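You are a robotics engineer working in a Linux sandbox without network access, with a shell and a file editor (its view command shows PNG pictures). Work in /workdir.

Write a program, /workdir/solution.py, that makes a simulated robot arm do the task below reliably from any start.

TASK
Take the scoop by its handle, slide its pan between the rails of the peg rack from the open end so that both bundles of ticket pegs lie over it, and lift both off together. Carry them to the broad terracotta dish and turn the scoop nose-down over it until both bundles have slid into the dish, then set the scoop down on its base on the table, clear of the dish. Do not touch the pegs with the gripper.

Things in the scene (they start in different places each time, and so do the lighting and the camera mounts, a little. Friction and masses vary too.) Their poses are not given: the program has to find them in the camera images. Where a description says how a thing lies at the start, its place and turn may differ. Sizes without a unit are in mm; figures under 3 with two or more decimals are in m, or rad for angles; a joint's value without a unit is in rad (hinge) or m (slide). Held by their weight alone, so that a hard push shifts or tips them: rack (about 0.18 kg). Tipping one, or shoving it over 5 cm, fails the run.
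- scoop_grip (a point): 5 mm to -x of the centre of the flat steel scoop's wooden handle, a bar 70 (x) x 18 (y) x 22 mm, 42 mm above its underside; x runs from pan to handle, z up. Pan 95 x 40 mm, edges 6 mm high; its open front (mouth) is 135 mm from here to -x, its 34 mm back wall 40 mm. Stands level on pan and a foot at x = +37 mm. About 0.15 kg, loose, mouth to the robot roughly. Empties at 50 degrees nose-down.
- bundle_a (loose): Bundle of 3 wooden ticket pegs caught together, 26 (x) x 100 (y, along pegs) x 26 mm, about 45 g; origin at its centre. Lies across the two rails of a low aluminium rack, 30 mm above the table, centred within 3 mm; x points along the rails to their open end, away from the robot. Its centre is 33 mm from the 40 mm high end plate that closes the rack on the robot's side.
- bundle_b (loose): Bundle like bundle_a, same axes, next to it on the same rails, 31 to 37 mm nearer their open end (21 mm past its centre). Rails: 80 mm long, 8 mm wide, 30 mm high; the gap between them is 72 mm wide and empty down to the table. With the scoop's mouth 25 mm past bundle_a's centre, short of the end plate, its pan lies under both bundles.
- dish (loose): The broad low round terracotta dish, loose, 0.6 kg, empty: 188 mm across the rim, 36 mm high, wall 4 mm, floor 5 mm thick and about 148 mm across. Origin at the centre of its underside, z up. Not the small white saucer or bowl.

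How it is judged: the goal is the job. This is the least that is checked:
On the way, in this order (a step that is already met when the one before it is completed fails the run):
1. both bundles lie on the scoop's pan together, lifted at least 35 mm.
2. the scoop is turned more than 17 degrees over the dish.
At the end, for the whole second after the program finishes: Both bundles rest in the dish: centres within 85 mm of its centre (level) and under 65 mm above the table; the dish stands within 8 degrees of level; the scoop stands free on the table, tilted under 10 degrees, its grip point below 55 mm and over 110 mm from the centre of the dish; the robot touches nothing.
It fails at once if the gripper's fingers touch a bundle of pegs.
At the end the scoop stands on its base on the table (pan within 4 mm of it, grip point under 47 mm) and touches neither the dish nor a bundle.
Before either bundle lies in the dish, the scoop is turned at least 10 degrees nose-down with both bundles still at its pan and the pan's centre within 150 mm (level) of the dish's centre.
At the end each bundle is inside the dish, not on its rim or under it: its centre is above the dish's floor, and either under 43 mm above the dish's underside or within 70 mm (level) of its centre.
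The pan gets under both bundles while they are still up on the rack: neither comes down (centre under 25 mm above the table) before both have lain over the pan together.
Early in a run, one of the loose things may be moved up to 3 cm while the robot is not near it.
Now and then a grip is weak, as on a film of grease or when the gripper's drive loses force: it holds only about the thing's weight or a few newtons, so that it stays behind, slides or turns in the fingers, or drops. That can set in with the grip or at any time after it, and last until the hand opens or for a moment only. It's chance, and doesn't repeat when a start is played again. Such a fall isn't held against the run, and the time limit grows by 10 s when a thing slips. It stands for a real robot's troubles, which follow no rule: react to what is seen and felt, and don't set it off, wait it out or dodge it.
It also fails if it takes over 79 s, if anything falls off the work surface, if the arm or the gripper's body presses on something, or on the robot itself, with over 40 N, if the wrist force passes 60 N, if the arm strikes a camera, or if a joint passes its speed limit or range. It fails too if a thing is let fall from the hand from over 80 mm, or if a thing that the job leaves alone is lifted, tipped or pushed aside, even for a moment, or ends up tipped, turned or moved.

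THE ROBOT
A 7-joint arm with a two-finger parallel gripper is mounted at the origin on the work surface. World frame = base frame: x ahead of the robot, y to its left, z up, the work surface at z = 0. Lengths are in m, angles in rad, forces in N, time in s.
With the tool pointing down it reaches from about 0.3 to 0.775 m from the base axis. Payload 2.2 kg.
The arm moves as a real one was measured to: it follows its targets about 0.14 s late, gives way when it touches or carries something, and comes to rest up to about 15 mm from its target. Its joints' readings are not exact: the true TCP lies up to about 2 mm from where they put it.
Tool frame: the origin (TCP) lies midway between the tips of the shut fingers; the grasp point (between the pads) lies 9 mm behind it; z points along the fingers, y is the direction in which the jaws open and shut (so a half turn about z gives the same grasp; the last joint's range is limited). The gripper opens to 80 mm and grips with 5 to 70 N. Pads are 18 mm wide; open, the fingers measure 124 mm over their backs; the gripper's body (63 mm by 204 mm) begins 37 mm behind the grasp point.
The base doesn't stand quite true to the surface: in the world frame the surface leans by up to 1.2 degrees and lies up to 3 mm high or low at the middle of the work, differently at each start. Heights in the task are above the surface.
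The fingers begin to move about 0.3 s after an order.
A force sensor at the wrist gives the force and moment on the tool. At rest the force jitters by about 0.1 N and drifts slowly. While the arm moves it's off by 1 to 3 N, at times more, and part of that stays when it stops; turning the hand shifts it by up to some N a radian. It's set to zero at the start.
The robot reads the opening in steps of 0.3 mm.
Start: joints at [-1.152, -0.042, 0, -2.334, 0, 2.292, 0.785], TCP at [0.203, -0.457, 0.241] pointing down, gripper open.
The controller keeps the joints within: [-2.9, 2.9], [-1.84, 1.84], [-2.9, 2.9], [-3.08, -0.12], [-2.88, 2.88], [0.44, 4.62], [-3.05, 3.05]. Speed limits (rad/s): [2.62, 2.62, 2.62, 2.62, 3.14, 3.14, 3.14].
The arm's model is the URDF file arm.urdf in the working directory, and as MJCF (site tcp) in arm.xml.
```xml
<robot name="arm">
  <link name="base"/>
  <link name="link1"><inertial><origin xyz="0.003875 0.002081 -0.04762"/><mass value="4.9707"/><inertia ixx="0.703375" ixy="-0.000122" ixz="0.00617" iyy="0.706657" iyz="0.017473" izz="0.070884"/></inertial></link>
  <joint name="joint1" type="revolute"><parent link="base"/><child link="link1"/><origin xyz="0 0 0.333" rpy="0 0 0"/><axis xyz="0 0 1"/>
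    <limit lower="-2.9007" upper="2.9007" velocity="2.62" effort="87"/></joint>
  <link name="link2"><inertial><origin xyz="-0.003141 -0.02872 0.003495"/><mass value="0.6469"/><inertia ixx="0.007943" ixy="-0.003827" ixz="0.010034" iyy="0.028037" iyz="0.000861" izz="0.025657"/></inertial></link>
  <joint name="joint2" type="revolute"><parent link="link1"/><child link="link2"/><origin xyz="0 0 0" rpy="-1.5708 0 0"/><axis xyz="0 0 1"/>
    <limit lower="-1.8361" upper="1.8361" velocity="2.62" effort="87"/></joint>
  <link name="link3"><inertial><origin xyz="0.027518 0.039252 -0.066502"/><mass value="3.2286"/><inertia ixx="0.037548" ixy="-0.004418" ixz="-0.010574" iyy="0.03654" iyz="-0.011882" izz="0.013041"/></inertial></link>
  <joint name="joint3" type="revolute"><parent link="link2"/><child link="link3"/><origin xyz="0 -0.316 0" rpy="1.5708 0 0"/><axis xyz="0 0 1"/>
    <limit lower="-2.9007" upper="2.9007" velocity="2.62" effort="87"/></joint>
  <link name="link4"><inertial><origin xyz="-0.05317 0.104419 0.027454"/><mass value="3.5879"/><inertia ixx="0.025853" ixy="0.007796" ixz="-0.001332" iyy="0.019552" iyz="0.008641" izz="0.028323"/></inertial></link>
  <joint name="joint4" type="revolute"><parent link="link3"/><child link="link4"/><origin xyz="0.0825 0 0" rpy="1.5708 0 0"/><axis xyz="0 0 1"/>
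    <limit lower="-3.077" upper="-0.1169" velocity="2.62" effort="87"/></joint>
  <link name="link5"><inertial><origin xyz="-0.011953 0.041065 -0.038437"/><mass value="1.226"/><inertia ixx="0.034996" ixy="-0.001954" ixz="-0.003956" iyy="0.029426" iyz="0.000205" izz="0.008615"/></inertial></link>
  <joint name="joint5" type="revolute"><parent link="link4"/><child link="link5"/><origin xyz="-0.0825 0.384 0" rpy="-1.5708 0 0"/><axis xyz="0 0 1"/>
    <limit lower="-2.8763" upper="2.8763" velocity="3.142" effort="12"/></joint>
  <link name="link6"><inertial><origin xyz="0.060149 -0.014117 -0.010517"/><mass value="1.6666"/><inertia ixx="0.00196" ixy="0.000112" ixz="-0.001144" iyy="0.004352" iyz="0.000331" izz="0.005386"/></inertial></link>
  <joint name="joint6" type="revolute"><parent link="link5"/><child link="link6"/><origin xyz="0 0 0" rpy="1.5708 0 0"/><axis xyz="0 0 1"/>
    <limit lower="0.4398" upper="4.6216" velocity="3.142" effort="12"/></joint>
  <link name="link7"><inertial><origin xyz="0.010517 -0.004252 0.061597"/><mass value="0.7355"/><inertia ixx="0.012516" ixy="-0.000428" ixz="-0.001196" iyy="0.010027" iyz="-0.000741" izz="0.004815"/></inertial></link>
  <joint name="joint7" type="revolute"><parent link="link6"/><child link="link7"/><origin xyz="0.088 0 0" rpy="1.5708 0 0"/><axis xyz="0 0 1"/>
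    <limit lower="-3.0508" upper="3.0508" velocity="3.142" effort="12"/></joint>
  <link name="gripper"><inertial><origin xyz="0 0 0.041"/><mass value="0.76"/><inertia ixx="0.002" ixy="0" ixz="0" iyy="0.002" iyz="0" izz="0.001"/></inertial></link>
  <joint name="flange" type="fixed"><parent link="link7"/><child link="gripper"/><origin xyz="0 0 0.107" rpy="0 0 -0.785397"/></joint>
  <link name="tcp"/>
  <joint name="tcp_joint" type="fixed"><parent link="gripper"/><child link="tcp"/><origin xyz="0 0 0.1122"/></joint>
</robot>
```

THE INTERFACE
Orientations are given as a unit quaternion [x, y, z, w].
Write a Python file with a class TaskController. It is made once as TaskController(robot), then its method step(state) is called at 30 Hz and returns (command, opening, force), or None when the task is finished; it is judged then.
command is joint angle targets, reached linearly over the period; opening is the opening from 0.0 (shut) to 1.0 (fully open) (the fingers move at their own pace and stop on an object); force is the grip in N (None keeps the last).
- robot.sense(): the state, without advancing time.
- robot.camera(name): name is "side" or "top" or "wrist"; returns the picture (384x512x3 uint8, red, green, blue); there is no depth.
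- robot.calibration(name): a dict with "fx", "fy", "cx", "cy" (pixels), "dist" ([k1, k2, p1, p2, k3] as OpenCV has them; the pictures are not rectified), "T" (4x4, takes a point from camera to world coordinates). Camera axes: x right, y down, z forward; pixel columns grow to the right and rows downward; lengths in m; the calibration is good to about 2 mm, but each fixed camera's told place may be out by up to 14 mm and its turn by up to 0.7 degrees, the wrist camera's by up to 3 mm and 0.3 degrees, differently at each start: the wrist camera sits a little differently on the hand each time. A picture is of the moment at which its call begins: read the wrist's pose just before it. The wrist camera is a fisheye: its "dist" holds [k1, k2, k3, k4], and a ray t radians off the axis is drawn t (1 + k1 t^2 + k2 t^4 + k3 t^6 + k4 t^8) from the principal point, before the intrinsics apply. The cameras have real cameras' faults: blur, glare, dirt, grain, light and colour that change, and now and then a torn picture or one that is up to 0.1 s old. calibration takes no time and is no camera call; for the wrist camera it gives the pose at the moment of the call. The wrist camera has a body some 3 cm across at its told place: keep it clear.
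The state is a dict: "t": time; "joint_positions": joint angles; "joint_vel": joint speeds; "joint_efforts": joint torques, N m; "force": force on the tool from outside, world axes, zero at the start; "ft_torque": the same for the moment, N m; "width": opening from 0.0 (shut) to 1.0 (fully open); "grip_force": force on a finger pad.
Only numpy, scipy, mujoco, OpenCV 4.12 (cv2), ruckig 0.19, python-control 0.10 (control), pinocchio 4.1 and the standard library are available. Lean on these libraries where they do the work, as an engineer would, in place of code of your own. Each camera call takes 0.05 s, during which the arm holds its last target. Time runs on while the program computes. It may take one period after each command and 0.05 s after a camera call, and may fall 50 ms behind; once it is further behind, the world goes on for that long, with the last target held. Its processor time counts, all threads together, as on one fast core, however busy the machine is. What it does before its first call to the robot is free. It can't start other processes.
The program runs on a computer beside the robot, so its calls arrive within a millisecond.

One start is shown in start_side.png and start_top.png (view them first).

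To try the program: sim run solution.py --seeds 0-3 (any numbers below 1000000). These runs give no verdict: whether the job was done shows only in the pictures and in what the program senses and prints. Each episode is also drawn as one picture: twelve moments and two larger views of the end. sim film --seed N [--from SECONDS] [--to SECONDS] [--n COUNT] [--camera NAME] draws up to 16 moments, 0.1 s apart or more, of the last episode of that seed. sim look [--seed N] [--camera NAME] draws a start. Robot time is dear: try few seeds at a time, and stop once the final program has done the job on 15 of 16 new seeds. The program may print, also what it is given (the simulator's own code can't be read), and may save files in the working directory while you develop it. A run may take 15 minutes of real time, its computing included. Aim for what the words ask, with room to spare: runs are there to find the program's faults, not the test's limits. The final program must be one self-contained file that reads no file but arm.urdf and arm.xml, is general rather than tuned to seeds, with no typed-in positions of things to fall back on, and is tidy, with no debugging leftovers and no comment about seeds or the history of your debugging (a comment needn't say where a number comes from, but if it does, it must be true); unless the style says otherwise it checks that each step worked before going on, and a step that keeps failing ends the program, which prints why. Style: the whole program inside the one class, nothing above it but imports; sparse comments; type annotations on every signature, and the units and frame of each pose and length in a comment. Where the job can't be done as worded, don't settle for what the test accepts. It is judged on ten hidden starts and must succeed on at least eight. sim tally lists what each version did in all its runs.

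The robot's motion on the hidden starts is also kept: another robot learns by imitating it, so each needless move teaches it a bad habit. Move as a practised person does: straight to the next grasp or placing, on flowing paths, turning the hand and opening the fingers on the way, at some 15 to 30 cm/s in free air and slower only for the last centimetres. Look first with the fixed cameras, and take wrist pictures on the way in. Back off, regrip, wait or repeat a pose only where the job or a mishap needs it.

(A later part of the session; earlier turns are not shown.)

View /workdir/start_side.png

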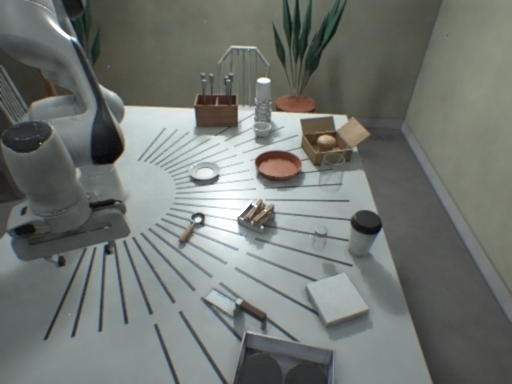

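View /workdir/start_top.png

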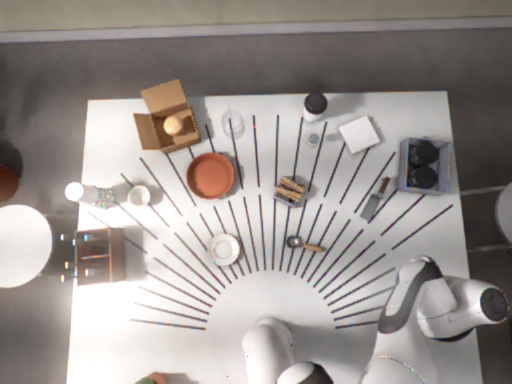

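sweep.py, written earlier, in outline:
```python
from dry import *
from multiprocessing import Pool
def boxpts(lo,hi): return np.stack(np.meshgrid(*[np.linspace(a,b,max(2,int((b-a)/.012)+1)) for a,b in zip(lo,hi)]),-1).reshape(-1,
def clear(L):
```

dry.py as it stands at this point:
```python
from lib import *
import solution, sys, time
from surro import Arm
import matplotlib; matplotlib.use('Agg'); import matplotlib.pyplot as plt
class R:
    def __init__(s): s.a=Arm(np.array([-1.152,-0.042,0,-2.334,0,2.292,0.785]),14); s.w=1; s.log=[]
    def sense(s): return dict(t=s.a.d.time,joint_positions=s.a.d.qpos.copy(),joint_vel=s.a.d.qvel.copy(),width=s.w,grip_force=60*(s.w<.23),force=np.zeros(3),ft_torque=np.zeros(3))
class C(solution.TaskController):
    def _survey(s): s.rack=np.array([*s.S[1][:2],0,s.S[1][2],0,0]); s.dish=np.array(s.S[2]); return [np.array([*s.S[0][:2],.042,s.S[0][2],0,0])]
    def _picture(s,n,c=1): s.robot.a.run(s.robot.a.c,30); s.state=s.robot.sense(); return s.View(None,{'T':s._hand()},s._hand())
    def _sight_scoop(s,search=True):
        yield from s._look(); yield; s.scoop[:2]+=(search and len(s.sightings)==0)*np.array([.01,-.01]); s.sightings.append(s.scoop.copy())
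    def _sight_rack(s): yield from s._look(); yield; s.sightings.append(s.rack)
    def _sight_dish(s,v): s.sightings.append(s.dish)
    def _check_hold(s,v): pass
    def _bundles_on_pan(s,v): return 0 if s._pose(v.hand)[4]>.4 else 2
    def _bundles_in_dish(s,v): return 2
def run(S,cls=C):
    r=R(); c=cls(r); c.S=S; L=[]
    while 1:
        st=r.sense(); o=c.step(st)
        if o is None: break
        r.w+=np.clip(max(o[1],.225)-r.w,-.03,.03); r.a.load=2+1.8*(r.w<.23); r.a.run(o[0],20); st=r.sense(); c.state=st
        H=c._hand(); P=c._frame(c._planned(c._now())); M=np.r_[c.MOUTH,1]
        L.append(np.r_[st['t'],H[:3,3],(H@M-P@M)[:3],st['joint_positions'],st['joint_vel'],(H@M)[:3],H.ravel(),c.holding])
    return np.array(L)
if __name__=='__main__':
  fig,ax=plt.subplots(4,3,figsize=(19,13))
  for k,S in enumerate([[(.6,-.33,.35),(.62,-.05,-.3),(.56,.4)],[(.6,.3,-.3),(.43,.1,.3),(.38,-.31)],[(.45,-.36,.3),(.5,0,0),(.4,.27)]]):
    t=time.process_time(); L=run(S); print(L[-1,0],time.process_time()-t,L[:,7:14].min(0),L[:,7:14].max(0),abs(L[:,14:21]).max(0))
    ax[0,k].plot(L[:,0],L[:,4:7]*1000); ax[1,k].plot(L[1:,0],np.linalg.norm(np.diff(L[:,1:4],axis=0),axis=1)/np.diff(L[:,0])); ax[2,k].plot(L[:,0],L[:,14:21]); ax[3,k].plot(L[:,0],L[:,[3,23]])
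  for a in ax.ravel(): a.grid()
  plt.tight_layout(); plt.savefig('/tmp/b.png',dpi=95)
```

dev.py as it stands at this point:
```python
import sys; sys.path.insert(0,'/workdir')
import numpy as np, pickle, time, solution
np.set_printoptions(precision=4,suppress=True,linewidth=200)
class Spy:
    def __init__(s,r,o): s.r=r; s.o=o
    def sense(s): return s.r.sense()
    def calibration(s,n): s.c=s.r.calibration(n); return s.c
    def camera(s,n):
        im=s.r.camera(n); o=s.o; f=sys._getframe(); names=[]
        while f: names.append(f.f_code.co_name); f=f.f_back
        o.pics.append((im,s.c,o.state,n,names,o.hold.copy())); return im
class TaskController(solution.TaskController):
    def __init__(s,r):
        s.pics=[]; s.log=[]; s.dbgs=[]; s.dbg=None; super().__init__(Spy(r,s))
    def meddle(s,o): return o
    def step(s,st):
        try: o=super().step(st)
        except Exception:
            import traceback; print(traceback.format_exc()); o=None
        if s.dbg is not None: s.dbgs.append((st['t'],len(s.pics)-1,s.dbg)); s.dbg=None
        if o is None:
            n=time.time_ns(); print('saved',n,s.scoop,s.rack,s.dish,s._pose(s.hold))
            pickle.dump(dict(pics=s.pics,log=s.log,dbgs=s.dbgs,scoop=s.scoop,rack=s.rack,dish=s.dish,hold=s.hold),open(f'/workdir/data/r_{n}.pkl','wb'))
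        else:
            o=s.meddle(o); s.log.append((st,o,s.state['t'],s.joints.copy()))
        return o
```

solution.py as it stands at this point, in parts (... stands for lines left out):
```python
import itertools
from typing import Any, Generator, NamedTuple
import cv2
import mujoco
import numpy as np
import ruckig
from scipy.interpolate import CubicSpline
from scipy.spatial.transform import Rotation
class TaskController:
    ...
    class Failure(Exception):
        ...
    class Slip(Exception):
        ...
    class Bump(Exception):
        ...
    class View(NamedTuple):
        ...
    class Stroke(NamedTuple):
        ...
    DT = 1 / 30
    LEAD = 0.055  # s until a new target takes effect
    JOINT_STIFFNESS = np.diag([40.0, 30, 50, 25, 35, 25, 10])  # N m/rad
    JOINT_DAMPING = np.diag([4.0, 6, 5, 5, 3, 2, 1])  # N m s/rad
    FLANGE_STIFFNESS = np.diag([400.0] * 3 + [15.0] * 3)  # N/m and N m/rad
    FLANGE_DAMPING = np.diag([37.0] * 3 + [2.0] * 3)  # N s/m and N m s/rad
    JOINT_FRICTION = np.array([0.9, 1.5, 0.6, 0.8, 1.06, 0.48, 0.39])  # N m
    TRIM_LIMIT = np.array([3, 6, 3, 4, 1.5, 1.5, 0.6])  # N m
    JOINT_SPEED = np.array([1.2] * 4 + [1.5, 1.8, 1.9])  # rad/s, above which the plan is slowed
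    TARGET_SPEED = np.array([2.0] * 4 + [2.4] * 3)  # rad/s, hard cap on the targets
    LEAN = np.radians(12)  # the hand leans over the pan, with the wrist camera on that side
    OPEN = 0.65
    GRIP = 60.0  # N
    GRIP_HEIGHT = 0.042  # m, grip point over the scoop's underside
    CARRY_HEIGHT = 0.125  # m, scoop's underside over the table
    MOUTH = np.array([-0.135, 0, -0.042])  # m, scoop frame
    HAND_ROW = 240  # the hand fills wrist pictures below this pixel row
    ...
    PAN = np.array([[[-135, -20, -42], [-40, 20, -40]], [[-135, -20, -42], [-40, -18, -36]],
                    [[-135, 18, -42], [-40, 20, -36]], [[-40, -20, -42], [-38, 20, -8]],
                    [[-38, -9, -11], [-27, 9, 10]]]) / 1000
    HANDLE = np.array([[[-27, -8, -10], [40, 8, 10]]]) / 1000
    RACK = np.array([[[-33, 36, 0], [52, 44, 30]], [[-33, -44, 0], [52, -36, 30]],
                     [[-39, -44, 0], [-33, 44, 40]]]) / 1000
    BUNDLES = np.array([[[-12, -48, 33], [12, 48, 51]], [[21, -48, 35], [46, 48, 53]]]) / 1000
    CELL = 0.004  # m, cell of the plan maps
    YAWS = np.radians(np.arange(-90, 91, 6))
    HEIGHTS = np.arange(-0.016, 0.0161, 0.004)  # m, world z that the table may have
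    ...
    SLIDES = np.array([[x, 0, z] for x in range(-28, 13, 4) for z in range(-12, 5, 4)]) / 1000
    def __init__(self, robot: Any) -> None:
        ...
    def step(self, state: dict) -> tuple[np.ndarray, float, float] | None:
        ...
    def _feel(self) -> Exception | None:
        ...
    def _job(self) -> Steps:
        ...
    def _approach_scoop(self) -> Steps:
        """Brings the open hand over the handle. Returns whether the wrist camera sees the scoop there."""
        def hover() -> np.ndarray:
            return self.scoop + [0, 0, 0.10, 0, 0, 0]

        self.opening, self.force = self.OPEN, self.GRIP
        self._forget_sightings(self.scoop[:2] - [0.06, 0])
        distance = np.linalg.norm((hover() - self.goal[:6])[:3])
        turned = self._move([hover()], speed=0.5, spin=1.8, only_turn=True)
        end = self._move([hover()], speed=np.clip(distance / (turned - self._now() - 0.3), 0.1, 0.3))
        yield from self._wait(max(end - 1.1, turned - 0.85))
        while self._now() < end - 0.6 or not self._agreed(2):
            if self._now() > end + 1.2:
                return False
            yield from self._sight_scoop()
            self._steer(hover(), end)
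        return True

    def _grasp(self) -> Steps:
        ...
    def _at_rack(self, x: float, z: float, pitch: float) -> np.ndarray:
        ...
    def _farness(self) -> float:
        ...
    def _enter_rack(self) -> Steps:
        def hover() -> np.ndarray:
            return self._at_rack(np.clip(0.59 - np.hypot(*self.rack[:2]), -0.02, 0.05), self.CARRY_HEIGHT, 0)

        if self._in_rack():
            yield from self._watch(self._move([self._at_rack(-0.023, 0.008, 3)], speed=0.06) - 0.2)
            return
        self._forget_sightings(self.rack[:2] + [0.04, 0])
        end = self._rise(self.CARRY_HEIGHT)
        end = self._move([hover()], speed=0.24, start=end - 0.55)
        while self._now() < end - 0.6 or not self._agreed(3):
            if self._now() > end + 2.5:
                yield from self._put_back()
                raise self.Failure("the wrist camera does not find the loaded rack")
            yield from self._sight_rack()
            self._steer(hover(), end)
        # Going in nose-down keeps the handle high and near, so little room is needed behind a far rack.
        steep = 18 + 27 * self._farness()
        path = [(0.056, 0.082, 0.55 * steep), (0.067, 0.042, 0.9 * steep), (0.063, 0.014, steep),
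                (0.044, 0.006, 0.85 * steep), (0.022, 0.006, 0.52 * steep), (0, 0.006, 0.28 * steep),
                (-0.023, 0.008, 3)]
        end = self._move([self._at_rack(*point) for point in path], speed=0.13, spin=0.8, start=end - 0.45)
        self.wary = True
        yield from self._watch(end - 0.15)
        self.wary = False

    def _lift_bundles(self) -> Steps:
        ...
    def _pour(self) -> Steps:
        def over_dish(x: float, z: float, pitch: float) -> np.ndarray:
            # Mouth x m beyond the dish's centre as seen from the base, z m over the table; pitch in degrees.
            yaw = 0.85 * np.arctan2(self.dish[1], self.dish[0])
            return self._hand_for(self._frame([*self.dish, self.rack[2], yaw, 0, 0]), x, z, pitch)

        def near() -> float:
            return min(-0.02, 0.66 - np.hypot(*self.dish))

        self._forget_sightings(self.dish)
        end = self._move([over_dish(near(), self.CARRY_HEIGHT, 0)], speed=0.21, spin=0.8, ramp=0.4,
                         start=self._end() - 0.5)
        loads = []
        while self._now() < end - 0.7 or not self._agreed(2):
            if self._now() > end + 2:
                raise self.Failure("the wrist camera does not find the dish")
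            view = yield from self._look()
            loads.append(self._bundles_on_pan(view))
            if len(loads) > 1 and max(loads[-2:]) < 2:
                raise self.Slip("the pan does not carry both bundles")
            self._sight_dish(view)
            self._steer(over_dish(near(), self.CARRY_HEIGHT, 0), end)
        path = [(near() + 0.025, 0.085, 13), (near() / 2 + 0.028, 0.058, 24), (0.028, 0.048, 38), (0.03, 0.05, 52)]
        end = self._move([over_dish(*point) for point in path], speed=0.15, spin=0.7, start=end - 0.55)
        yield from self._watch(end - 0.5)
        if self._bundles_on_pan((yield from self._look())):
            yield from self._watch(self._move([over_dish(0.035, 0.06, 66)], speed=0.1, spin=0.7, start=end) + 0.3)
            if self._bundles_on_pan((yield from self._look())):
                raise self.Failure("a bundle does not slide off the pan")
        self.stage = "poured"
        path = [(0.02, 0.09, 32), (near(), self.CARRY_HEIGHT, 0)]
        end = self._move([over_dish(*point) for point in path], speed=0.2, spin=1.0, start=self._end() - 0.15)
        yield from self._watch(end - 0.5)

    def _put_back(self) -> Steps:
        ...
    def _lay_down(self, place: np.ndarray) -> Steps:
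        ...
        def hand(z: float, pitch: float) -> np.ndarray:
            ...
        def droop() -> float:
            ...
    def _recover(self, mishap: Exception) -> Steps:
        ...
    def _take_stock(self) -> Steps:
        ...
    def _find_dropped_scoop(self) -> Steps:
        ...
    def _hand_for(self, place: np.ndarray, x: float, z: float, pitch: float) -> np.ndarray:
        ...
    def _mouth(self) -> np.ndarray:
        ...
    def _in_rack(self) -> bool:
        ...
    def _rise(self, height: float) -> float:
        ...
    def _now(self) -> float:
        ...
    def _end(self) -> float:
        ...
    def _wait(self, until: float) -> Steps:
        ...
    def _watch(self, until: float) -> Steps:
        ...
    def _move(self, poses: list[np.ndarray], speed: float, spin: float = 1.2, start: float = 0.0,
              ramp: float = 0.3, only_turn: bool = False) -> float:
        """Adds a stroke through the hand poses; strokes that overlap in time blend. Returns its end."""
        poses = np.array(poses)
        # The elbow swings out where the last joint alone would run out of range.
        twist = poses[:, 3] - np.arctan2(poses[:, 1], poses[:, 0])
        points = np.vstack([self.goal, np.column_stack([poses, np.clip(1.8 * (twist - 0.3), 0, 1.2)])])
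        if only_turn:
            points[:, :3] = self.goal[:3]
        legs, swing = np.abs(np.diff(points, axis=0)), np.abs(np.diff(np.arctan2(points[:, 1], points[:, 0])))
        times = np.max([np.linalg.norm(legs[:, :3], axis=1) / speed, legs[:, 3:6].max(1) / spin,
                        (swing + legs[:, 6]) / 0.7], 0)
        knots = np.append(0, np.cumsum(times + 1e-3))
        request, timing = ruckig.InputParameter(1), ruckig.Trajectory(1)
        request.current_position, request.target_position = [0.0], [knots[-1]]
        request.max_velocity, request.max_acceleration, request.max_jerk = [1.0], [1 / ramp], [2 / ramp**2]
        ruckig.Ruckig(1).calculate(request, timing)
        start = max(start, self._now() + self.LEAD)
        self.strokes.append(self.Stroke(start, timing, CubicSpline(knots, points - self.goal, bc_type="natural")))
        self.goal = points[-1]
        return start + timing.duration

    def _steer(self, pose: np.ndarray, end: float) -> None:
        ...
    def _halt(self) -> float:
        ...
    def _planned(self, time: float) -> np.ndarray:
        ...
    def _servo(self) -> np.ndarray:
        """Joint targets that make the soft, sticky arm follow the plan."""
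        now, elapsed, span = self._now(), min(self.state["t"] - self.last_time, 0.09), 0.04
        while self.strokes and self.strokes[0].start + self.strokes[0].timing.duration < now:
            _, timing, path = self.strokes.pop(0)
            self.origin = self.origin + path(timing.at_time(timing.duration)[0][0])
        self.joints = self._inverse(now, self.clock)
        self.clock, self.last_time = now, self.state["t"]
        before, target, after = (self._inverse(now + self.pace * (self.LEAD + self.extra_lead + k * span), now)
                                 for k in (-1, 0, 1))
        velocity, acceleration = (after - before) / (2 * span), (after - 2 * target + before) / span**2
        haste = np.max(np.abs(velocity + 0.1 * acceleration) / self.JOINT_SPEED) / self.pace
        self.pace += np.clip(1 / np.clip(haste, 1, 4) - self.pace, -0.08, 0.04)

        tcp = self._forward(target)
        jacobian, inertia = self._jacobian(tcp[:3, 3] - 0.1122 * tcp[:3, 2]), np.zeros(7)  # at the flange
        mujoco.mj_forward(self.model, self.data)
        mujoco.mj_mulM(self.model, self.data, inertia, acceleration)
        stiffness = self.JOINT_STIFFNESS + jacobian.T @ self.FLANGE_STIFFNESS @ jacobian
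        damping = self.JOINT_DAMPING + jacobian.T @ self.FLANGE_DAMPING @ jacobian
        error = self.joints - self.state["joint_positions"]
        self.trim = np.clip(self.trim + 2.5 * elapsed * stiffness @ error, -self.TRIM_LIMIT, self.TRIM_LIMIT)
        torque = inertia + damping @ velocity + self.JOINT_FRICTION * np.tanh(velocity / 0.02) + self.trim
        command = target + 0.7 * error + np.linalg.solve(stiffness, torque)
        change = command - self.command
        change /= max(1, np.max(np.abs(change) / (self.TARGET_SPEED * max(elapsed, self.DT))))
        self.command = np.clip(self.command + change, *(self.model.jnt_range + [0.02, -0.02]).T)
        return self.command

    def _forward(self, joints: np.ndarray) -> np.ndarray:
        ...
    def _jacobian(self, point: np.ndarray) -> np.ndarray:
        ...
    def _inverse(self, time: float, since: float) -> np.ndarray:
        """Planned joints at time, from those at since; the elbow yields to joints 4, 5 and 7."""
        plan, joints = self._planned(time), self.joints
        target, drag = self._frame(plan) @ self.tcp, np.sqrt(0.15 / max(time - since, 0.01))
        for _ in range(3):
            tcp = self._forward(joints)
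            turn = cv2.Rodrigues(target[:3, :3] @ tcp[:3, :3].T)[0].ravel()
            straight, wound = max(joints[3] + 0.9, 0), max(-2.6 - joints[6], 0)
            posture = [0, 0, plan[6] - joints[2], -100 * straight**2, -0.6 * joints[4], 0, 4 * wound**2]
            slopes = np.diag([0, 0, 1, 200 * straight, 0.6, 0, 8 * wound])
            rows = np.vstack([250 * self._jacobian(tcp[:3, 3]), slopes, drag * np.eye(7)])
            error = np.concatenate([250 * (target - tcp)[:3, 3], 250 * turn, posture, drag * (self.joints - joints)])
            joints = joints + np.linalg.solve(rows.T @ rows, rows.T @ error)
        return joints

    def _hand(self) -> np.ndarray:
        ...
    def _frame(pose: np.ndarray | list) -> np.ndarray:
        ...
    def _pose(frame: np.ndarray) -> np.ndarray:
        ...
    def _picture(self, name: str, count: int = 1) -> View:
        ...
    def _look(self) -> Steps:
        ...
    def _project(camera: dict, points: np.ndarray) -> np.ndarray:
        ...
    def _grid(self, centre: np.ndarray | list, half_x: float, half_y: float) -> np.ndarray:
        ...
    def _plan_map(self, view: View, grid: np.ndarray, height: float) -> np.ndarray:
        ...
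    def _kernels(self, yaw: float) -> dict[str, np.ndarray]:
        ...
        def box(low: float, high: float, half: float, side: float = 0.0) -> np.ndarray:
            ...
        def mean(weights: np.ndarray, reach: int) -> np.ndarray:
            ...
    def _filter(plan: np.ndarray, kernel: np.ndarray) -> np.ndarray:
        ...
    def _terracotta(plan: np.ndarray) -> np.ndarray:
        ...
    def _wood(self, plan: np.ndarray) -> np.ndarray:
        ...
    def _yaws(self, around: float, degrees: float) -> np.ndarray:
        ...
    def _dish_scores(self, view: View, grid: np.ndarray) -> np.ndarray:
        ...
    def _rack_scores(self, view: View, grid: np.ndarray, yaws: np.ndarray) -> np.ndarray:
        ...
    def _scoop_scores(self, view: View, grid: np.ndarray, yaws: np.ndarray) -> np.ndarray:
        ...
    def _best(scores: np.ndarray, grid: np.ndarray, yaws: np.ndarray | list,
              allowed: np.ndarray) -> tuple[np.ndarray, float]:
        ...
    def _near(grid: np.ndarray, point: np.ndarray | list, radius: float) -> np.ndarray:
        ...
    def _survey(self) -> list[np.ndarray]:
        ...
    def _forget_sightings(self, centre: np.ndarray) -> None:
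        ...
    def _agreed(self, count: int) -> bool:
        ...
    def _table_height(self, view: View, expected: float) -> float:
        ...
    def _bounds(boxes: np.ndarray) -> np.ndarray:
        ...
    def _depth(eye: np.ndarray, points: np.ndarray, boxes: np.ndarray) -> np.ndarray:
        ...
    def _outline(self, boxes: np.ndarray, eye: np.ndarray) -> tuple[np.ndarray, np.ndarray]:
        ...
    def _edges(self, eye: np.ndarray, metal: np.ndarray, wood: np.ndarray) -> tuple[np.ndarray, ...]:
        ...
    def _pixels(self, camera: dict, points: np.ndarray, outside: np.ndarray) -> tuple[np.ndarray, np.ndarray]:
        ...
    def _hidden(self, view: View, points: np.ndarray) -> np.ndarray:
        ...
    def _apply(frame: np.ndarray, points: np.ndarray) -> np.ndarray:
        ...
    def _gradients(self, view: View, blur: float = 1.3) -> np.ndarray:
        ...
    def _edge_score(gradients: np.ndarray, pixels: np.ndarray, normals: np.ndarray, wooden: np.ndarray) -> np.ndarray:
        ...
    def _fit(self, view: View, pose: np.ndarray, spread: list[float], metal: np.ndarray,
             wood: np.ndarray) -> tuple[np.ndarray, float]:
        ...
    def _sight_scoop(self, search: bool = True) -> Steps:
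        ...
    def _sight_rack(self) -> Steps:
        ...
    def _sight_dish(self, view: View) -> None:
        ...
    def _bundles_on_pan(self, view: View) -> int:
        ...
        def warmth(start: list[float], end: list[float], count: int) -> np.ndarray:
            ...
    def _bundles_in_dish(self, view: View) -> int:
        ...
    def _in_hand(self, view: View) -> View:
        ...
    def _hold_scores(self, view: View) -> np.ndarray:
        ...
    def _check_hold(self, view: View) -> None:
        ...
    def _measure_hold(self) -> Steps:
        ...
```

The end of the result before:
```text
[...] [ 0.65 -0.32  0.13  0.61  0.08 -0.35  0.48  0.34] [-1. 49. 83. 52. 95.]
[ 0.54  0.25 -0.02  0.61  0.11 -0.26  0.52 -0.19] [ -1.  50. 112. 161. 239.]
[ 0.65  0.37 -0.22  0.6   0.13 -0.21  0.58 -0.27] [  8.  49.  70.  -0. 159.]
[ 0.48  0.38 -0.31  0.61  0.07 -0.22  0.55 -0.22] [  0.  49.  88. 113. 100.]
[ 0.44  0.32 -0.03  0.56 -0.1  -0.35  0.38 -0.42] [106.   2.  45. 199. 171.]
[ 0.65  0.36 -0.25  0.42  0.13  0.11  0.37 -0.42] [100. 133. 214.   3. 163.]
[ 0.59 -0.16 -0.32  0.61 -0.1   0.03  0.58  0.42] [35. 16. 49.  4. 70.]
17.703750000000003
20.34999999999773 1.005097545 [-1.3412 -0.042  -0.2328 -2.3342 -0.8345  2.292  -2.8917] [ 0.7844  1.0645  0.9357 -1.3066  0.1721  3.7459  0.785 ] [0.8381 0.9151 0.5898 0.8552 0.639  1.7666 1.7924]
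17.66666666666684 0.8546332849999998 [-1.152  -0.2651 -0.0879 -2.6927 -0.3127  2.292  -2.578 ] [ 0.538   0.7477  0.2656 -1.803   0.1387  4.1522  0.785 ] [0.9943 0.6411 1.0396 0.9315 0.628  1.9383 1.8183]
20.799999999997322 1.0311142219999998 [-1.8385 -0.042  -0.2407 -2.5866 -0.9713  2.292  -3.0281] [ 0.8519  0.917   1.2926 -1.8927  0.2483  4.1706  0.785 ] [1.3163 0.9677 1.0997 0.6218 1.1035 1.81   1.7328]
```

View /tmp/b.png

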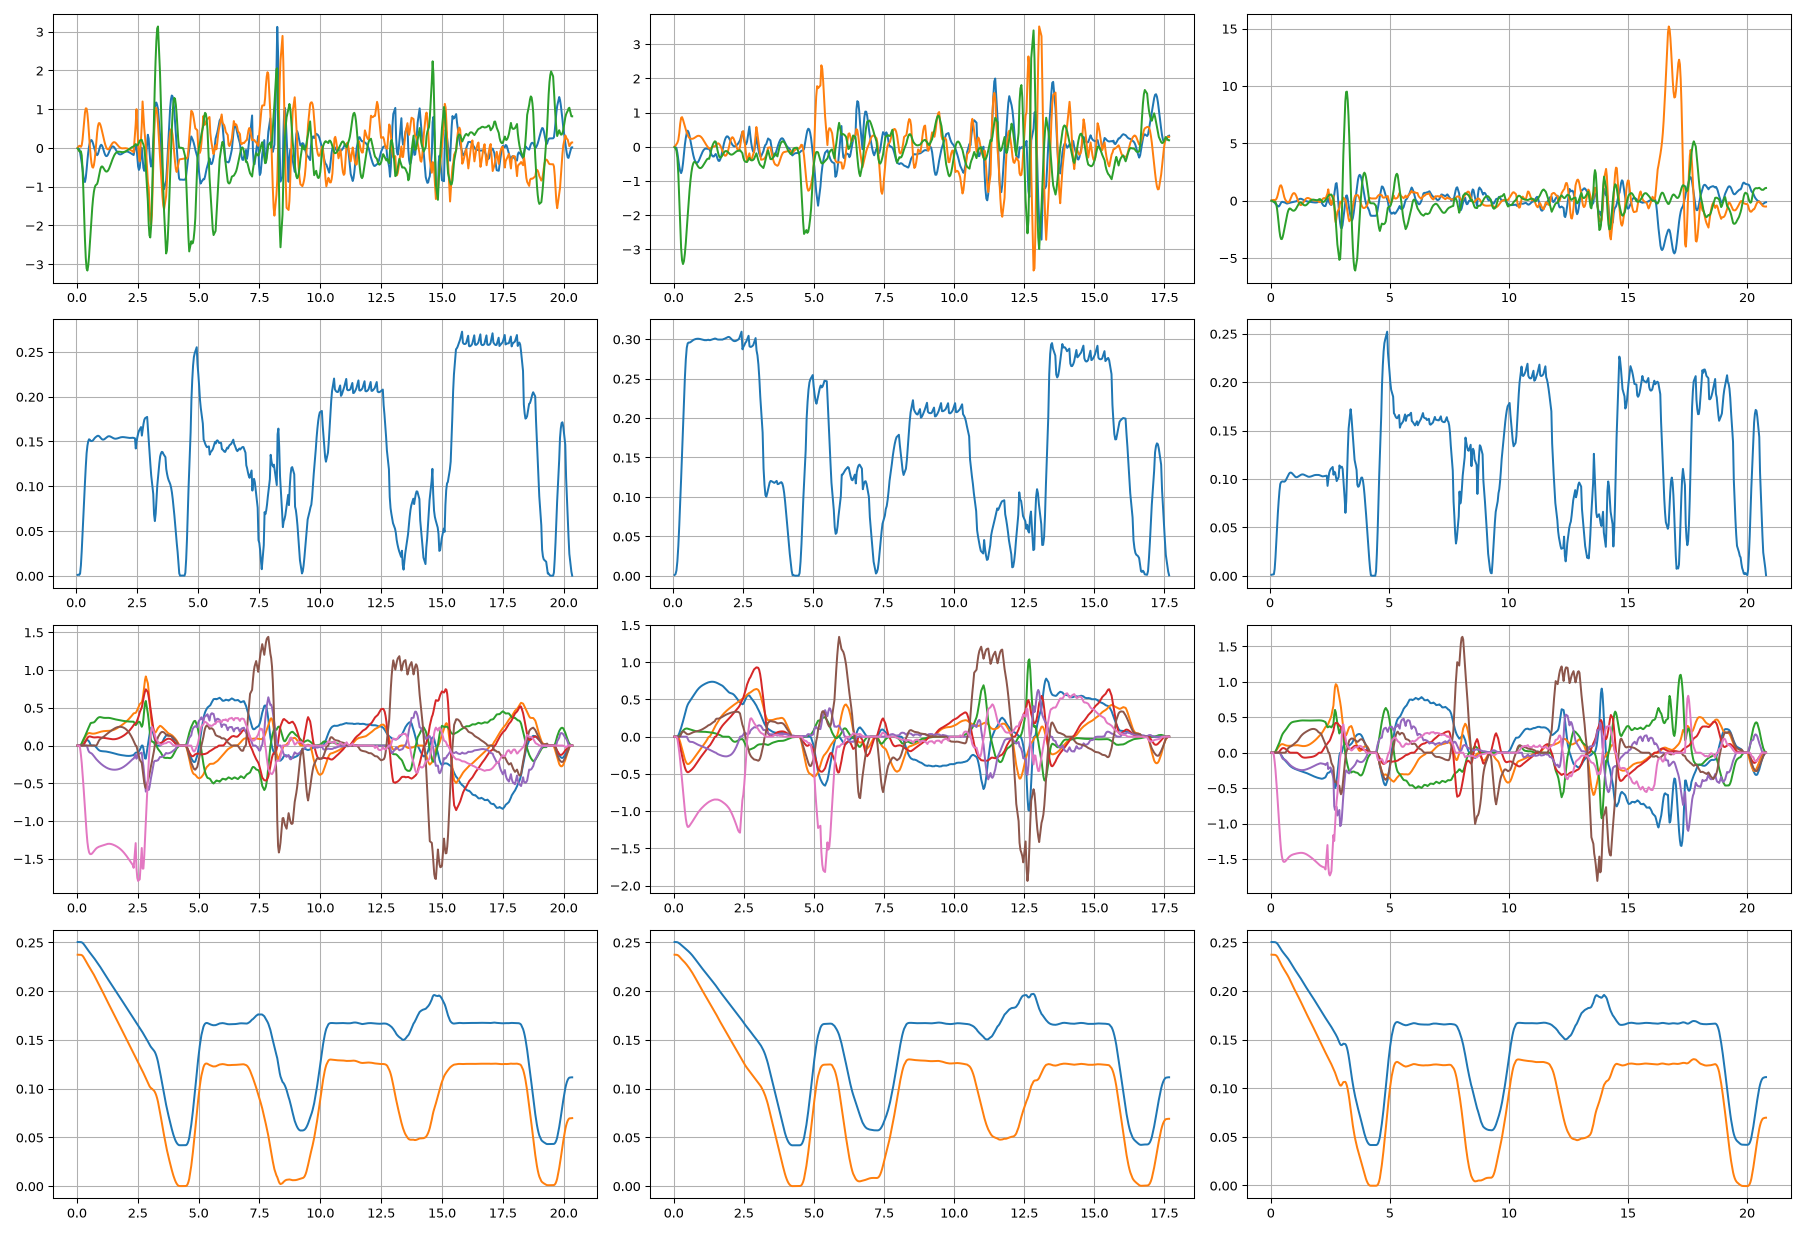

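```bash
cd /workdir; python - <<'E'
s=open('solution.py').read()
def rep(a,b):
    global s
    assert a in s,a
    s=s.replace(a,b)
rep("yaw = 0.85 * np.arctan2(self.dish[1], self.dish[0])","yaw = np.clip(np.arctan2(self.dish[1], self.dish[0]), -0.64, 0.64)")
rep("legs[:, 6]) / 0.7]","legs[:, 6]) / 0.85]")
rep("4 * wound**2]","4 * wound**2 + 3e4 * wound**9]")
rep("8 * wound])","8 * wound + 2.7e5 * wound**8])")
rep("speed=0.2, spin=1.0, start","speed=0.2, spin=0.9, start")
open('solution.py','w').write(s)
E
OMP_NUM_THREADS=1 python sweep.py
```

```text
[ 0.44 -0.14  0.38  0.61  0.03  0.35  0.58  0.26] 0.6743 8.8 -2.92 2.83 2.0 19.9 [172. 118. 165. 197. 212.] [2.2 1.8 2.2 0.9 2.6 1.2 2. ]
[ 0.46 -0.38  0.12  0.5   0.02 -0.03  0.37  0.23] 0.4018 19.3 -2.95 4.27 1.86 20.1 [ 82.  75. 133. 209. 203.] [2.1 2.1 2.2 0.9 2.4 1.8 1.9]
[ 0.44 -0.14  0.12  0.5   0.13 -0.    0.38  0.18] 0.026 3.0 -2.95 4.3 1.09 17.1 [ 31. 129. 202. 215. 248.] [2.2 0.7 2.2 0.7 1.9 1.8 2. ]
[ 0.65 -0.38  0.38  0.52  0.05 -0.2   0.49  0.24] 0.0207 3.3 -2.88 4.05 1.27 18.3 [ 73.  47.  85. 127. 200.] [1.1 1.3 1.1 1.  1.3 1.7 1.9]
[ 0.53 -0.38  0.38  0.42 -0.1  -0.05  0.58  0.4 ] 0.0158 3.3 -2.87 3.71 1.24 20.0 [ 89.  79. 160.   9.  80.] [1.5 1.3 0.9 1.  1.5 1.6 1.8]
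[ 0.48 -0.38  0.38  0.44 -0.09  0.35  0.48  0.42] 0.0156 3.3 -2.87 3.86 1.28 20.4 [132.  80. 152.  67.   3.] [1.3 1.4 1.  0.9 1.4 1.6 1.8]
[ 0.56 -0.34  0.18  0.48  0.13  0.35  0.39  0.34] 0.0138 15.5 -2.84 4.1 0.81 18.5 [ 61.  74. 144. 138.  89.] [1.6 0.8 1.  0.7 0.6 1.7 1.9]
[ 0.44 -0.18  0.16  0.54  0.04  0.04  0.44  0.42] 0.0137 3.3 -2.94 3.92 1.48 19.9 [ 79. 104. 127.  87.  -6.] [2.2 0.6 2.1 0.9 2.  1.6 1.9]
[ 0.52 -0.29  0.01  0.53  0.04  0.35  0.37  0.38] 0.0128 16.5 -2.85 4.06 0.53 18.9 [ 39.  79. 127. 155.  66.] [1.4 0.5 0.9 0.7 0.9 1.7 2. ]
[ 0.5  -0.33  0.38  0.55  0.03  0.26  0.54  0.29] 0.0121 3.2 -2.86 3.91 1.16 19.0 [ 55.  67. 107.  74. 168.] [1.7 1.2 1.1 0.7 1.4 1.6 1.7]
[ 0.6   0.38 -0.38  0.57  0.13 -0.02  0.43 -0.33] 0.0073 7.5 -2.41 4.05 0.43 19.7 [ 13.  84. 175.   8. 128.] [0.9 0.7 0.9 1.1 1.2 1.7 1.2]
[ 0.62 -0.35 -0.23  0.57  0.13  0.01  0.58  0.41] 0.0072 7.9 -2.73 3.73 0.43 19.2 [ 14.  50. 107.   8.  76.] [0.9 0.5 0.9 0.9 1.2 1.6 2. ]
[2.2 2.1 2.2 1.1 2.6 1.9 2.1] -2.95 4.32
[ 0.44  0.32  0.2   0.61  0.1   0.35  0.58 -0.42] [-21.  49.  84. 166. 174.]
[ 0.48  0.14 -0.38  0.6   0.13  0.1   0.54 -0.31] [-11.  49.  87. 217. 335.]
[ 0.44 -0.18  0.16  0.54  0.04  0.04  0.44  0.42] [ 79. 104. 127.  87.  -6.]
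[ 0.49 -0.14 -0.19  0.61  0.11 -0.35  0.39  0.23] [ -6. 128. 152. 181. 194.]
[ 0.5  -0.36  0.1   0.46  0.13  0.35  0.44  0.42] [ 82. 117. 184.  89.  -4.]
[ 0.47  0.38  0.38  0.59  0.11  0.35  0.43 -0.42] [ -4.  63. 145. 137. 112.]
[ 0.51  0.23 -0.17  0.61 -0.09 -0.35  0.54 -0.18] [ 94.  -3.  21. 182. 246.]
[ 0.65 -0.32  0.13  0.61  0.08 -0.35  0.48  0.34] [-1. 49. 83. 53. 85.]
[ 0.54  0.25 -0.02  0.61  0.11 -0.26  0.52 -0.19] [ -1.  50. 117. 161. 239.]
[ 0.65  0.37 -0.22  0.6   0.13 -0.21  0.58 -0.27] [  8.  49.  70.  -0. 159.]
[ 0.48  0.38 -0.31  0.61  0.07 -0.22  0.55 -0.22] [  0.  49.  84. 113. 100.]
[ 0.59 -0.16 -0.32  0.61 -0.1   0.03  0.58  0.42] [36. 16. 49.  1. 67.]
[ 0.44  0.32 -0.03  0.56 -0.1  -0.35  0.38 -0.42] [106.   2.  45. 199. 171.]
[ 0.48 -0.38  0.38  0.44 -0.09  0.35  0.48  0.42] [132.  80. 152.  67.   3.]
17.728125
```

```bash
cd /workdir; python - <<'E'
s=open('solution.py').read()
def rep(a,b):
    global s
    assert a in s,a
    s=s.replace(a,b)
rep("4 * wound**2 + 3e4 * wound**9]","0.8 * np.tanh(5 * wound**2)]")
rep("8 * wound + 2.7e5 * wound**8])","min(8 * wound, 2)])")
rep("np.sqrt(0.15 /","np.sqrt(0.25 /")
rep('''        before, target, after = (self._inverse(now + self.pace * (self.LEAD + self.extra_lead + k * span), now)
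                                 for k in (-1, 0, 1))
''','''        times = now + self.pace * (self.LEAD + self.extra_lead + span * np.array([-1, 0, 1]))
        present, before, target, after = np.clip([self.joints, *(self._inverse(time, now) for time in times)],
                                                 *(self.model.jnt_range + [0.08, -0.08]).T)
''')
rep('error = self.joints - self.state','error = present - self.state')
rep("(turned - self._now() - 0.3)","(turned - self._now() - 0.35)")
open('solution.py','w').write(s)
E
sed -i "s/c._frame(c._planned(c._now()))/c._frame(c._planned(c._now())); P=P if st['joint_positions'][6]>-2.95 else H/" dry.py; OMP_NUM_THREADS=1 python sweep.py | head -13
```

```text
[ 0.44 -0.14  0.38  0.61  0.03  0.35  0.58  0.26] 0.0155 16.4 -2.97 3.86 1.21 17.9 [ 16. 112. 137.  73. 215.] [1.6 0.6 1.4 1.  1.6 1.6 2. ]
[ 0.59 -0.14 -0.38  0.56  0.13 -0.29  0.39  0.37] 0.0092 7.4 -2.43 4.05 0.84 17.8 [ 35.  78. 167. 133.  59.] [1.2 0.7 1.2 0.5 1.4 1.7 1.8]
[ 0.65  0.35 -0.38  0.42 -0.04  0.35  0.58 -0.31] 0.0083 7.3 -2.9 3.82 0.47 18.2 [ 55.  49.  79.  16. 176.] [0.8 0.7 0.8 1.1 0.8 1.6 1.3]
[ 0.44 -0.31  0.38  0.59  0.13 -0.27  0.4   0.25] 0.0083 9.1 -2.97 4.19 1.22 19.8 [ 23. 114. 165. 163. 172.] [1.2 1.  1.3 0.6 1.7 1.7 1.7]
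[ 0.44  0.16 -0.14  0.42 -0.08  0.35  0.56 -0.18] 0.0082 6.3 -2.96 3.96 0.55 15.5 [179.  47.  75. 281. 325.] [0.9 0.8 0.8 0.8 1.  1.6 1.6]
[ 0.61  0.28 -0.01  0.52  0.07 -0.35  0.58 -0.42] 0.0082 7.2 -2.36 3.69 0.73 18.8 [ 59.  49.  97.  95. 221.] [1.1 0.6 1.1 0.9 1.1 1.6 1.5]
[ 0.56  0.14 -0.21  0.54  0.11 -0.34  0.4  -0.42] 0.0081 6.9 -2.7 3.96 0.86 18.3 [ 61.  97. 175. 242. 340.] [1.2 0.7 1.2 0.8 1.3 1.6 1.4]
[ 0.44 -0.24  0.22  0.54  0.06 -0.06  0.48  0.42] 0.0079 17.5 -2.98 3.86 1.05 19.1 [ 60. 112. 136.  58.   5.] [1.4 0.6 1.1 1.  1.5 1.6 2. ]
[ 0.65 -0.38  0.38  0.52  0.05 -0.2   0.49  0.24] 0.0077 7.8 -2.98 4.05 1.04 18.2 [ 76.  48.  85. 128. 200.] [1.  1.  1.1 1.1 0.8 1.7 1.9]
[ 0.65 -0.32  0.13  0.61  0.08 -0.35  0.48  0.34] 0.0076 8.1 -2.84 3.96 0.77 19.0 [-1. 49. 83. 52. 85.] [1.  0.6 1.2 0.8 1.3 1.6 1.9]
[ 0.64  0.21 -0.38  0.53 -0.1   0.21  0.43 -0.29] 0.0043 7.1 -2.81 4.11 0.52 17.0 [ 61.  34.  83. 151. 296.] [0.8 0.6 0.9 0.9 1.  1.7 1.3]
[ 0.48  0.38 -0.31  0.61  0.07 -0.22  0.55 -0.22] 0.0043 7.9 -2.37 3.95 0.48 18.5 [  0.  49.  84. 113. 100.] [0.9 0.6 1.  0.9 0.9 1.6 1.3]
[1.6 1.  1.4 1.1 1.7 1.9 2.1] -2.98 4.32
```

```bash
cd /workdir; cat > sweep2.py <<'E'
from sweep import *
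PP=np.concatenate([np.stack(np.meshgrid(np.linspace(-.135,-.04,40),[-.02,.02],[-.042,-.036]),-1).reshape(-1,3)])
def one(i):
    g=np.random.default_rng(i); sg=g.choice([-1,1]); e=lambda a,b:np.clip(g.uniform(a-.1*(b-a),b+.1*(b-a)),a,b)
    S=[(e(.46,.65),sg*e(.14,.38),e(-.33,.33)),(e(.42,.61),e(-.1,.13),e(-.35,.35)),(e(.37,.58),-sg*e(.18,.42))]
    L=run(S); H=L[:,24:40].reshape(-1,4,4); H=np.linalg.inv(TC._frame([*S[1][:2],0,S[1][2],0,0]))@H
    M=(H@np.r_[TC.MOUTH,1])[:,:3]; k=(abs(M[:,1])<.05)&(L[:,40]>0); end=np.argmax(k&(M[:,0]<-.018)&(M[:,2]<.02)); k&=np.arange(len(k))<=end
    P=np.einsum('tij,pj->tpi',H[k,:3,:3],PP)+H[k,None,:3,3]
    b=np.linalg.norm(np.maximum(np.maximum([-.013,.03]-P[...,::2],P[...,::2]-[.05,.056]),0),axis=-1).min()
    low=(P[...,2]<.03)&(P[...,0]<.055)
    return np.r_[S[1],1000*b,1000*P[...,2].min(),1000*(.036-abs(P[...,1][low]).max()),1000*(M[end:end+30,0].min()+.033)]
if __name__=='__main__':
    R=np.array(Pool(4).map(one,range(100))); print(np.percentile(R[:,3:],[0,5,50],axis=0)); print(R[np.argsort(R[:,4])[:4]])
E
OMP_NUM_THREADS=1 python sweep2.py
```

```text
[[   0.199    -3.1909  -82.3085 -108.9565]
 [   2.5121   -0.8161    6.7047   -3.8461]
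 [   7.6658    4.2962   12.0375    2.9182]]
[[ 0.61    0.0949 -0.35    0.199  -3.1909  8.4097 -6.937 ]
 [ 0.55    0.1126 -0.2505  1.0306 -2.1226 10.9334  1.0052]
 [ 0.4942  0.13   -0.2319 14.0169 -1.9961 -7.3591  7.21  ]
 [ 0.5298  0.0218 -0.35    5.3244 -1.027   7.4449  2.7133]]
```

```bash
cd /workdir; python - <<'E'
s=open('solution.py').read()
def rep(a,b):
    global s
    assert a in s,a
    s=s.replace(a,b)
rep('''        end = self._move([self._at_rack(*point) for point in path], speed=0.13, spin=0.8, start=end - 0.45)
''','''        twist = abs(self.rack[3] - np.arctan2(self.rack[1], self.rack[0]))  # askew, the whole arm must swing
        end = self._move([self._at_rack(*point) for point in path], speed=0.12, spin=max(0.8 - 0.8 * twist, 0.4),
                         start=end - 0.45)
''')
rep("(0.067, 0.042, 0.9 * steep), (0.063, 0.014, steep)","(0.067, 0.042, 0.9 * steep), (0.063, 0.016, steep)")
rep("(0.044, 0.006, 0.85 * steep)","(0.044, 0.007, 0.83 * steep)")
open('solution.py','w').write(s)
E
sed -i 's/M\[end:end+30,0\]/M[end:end+14,0]/; s/low=(P\[...,2\]<.03)&(P\[...,0\]<.055)/low=(P[...,2]<.03)\&(P[...,0]<.055)\&(P[...,0]>-.04)/' sweep2.py; OMP_NUM_THREADS=1 python sweep2.py
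python - <<'E'
s=open('/workdir/dev.py').read()
s=s.replace("s.dbg=None; super","s.dbg=s.dbg2=s.dbg3=None; s.t_grip=None; s.weak=0; super")
s=s.replace("        if s.dbg is not None: s.dbgs.append((st['t'],len(s.pics)-1,s.dbg)); s.dbg=None\n","""        for k in ('dbg','dbg2','dbg3'):
            if getattr(s,k,None) is not None: s.dbgs.append((st['t'],len(s.pics)-1,getattr(s,k))); setattr(s,k,None)
""").replace("print('saved',n,","print('saved',n,s.stage,'soft' if s.weak else '',")
s=s.replace("""    def meddle(s,o): return o
    def step(s,st):
""","""    def when(s): return False
    LAST=99; DROP=False
    def meddle(s,o):
        if s.t_grip is None and s.holding: s.t_grip=s.state['t']
        if s.weak==0 and s.t_grip is not None and s.when(): s.weak=1; s.t_weak=s.state['t']; print('weak from',s.t_weak)
        if s.weak==1 and (o[1]>0 or s.state['t']>s.t_weak+s.LAST): s.weak=2; s.t_firm=s.state['t']
        if s.weak==1: return (o[0],0.3,5.) if s.DROP else (o[0],o[1],5.)
        return o
    def step(s,st):
        if s.weak==1 or (s.weak==2 and st['t']<s.t_firm+.5 and s.opening==0): st=dict(st,grip_force=60.)
""")
open('/workdir/dev.py','w').write(s)
for n,w,x in [('a',"True",""),('b',"s.state['t']>s.t_grip+1.0",""),('c',"s._in_rack() and s.stage=='empty'",""),('d',"s.stage=='poured'",""),
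  ('e',"s.state['t']>s.t_grip+0.9","    LAST=0.35; DROP=True\n"),('f',"s.stage=='loaded' and s._mouth()[2]>.11 and np.linalg.norm(s._mouth()[:2]-s.dish)<.03",""),('g',"s.state['t']>s.t_grip+1.0","    LAST=0.15\n")]:
    open(f'/workdir/dev_{n}.py','w').write(f"import sys; sys.path.insert(0,'/workdir')\nimport dev, numpy as np\nclass TaskController(dev.TaskController):\n    def when(s): return {w}\n{x}")
E
sim run dev.py --seeds 14;  sim run dev_a.py --seeds 20; sim run dev_b.py --seeds 21
```

```text
seed 14: ran (25.29 s, 0.41 s of it while the program computed)
  peaks (forces smoothed over 0.04 s; joint_speed as a share of its limit): {'wrist_N': 3.74, 'joint_speed': 0.65}
  printed:
    At 5.2 s the grip has lost its force
    saved 1799224778391249244 poured  [ 0.5203 -0.1737  0.044   0.15    0.      0.    ] [0.5932 0.0419 0.0055 0.3533 0.     0.    ] [0.528 0.396] [-0.0004 -0.      0.0008  0.      0.0003  0.    ]
seed 14 drawn, picture: /workdir/pics/film_31_14.png
1 run
seed 20: stopped at 40.01 s: the program stopped with an error, or used up its computing time (40.01 s, 0.61 s of it while the program computed)
  peaks (forces smoothed over 0.04 s; joint_speed as a share of its limit): {'wrist_N': 7.19, 'joint_speed': 0.55}
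  printed:
    Traceback (most recent call last):
      File "/workdir/dev.py", line 32, in step
        pickle.dump(dict(pics=s.pics,log=s.log,dbgs=s.dbgs,scoop=s.scoop,rack=s.rack,dish=s.dish,hold=s.hold),open(f'/workdir/data/r_{n}.pkl','wb'))
        ~~~~~~~~~~~^^^^^^^^^^^^^^^^^^^^^^^^^^^^^^^^^^^^^^^^^^^^^^^^^^^^^^^^^^^^^^^^^^^^^^^^^^^^^^^^^^^^^^^^^^^^^^^^^^^^^^^^^^^^^^^^^^^^^^^^^^^^^^^^^
    OSError: [Errno 27] File too large
    weak from 5.2917
    At 11.5 s the scoop has turned in the fingers
    At 20.9 s the grip has lost its force
    saved 1799224860554626595 poured soft [0.5154 0.3122 0.039  0.2976 0.     0.    ] [ 0.5366 -0.0961  0.0072 -0.3356  0.      0.    ] [ 0.454 -0.376] [ 0.0001  0.     -0.0004  0.      0.0004  0.    ]
seed 20 drawn, picture: /workdir/pics/film_32_20.png
1 run
seed 21: ran (32.82 s, 0.32 s of it while the program computed)
  peaks (forces smoothed over 0.04 s; joint_speed as a share of its limit): {'wrist_N': 3.48, 'joint_speed': 0.56}
  printed:
    weak from 5.85
    At 10.1 s the pan does not carry both bundles
    saved 1799224922806528602 poured soft [ 0.5327  0.1834  0.0452 -0.0432  0.      0.    ] [ 0.5259  0.0165  0.002  -0.1924  0.      0.    ] [ 0.486 -0.204] [-0.0002  0.     -0.0001  0.     -0.0014  0.    ]
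seed 21 drawn, picture: /workdir/pics/film_33_21.png
1 run
multiprocessing.pool.RemoteTraceback: 
"""
Traceback (most recent call last):
  File "/workdir/sweep2.py", line 11, in one
    return np.r_[S[1],1000*b,1000*P[...,2].min(),1000*(.036-abs(P[...,1][low]).max()),1000*(M[end:end+14,0].min()+.033)]
                                                            ~~~~~~~~~~~~~~~~~~~~~~^^
ValueError: zero-size array to reduction operation maximum which has no identity
"""

The above exception was the direct cause of the following exception:

Traceback (most recent call last):
  File "/workdir/sweep2.py", line 13, in <module>
    R=np.array(Pool(4).map(one,range(100))); print(np.percentile(R[:,3:],[0,5,50],axis=0)); print(R[np.argsort(R[:,4])[:4]])
               ~~~~~~~~~~~^^^^^^^^^^^^^^^^
ValueError: zero-size array to reduction operation maximum which has no identity
```

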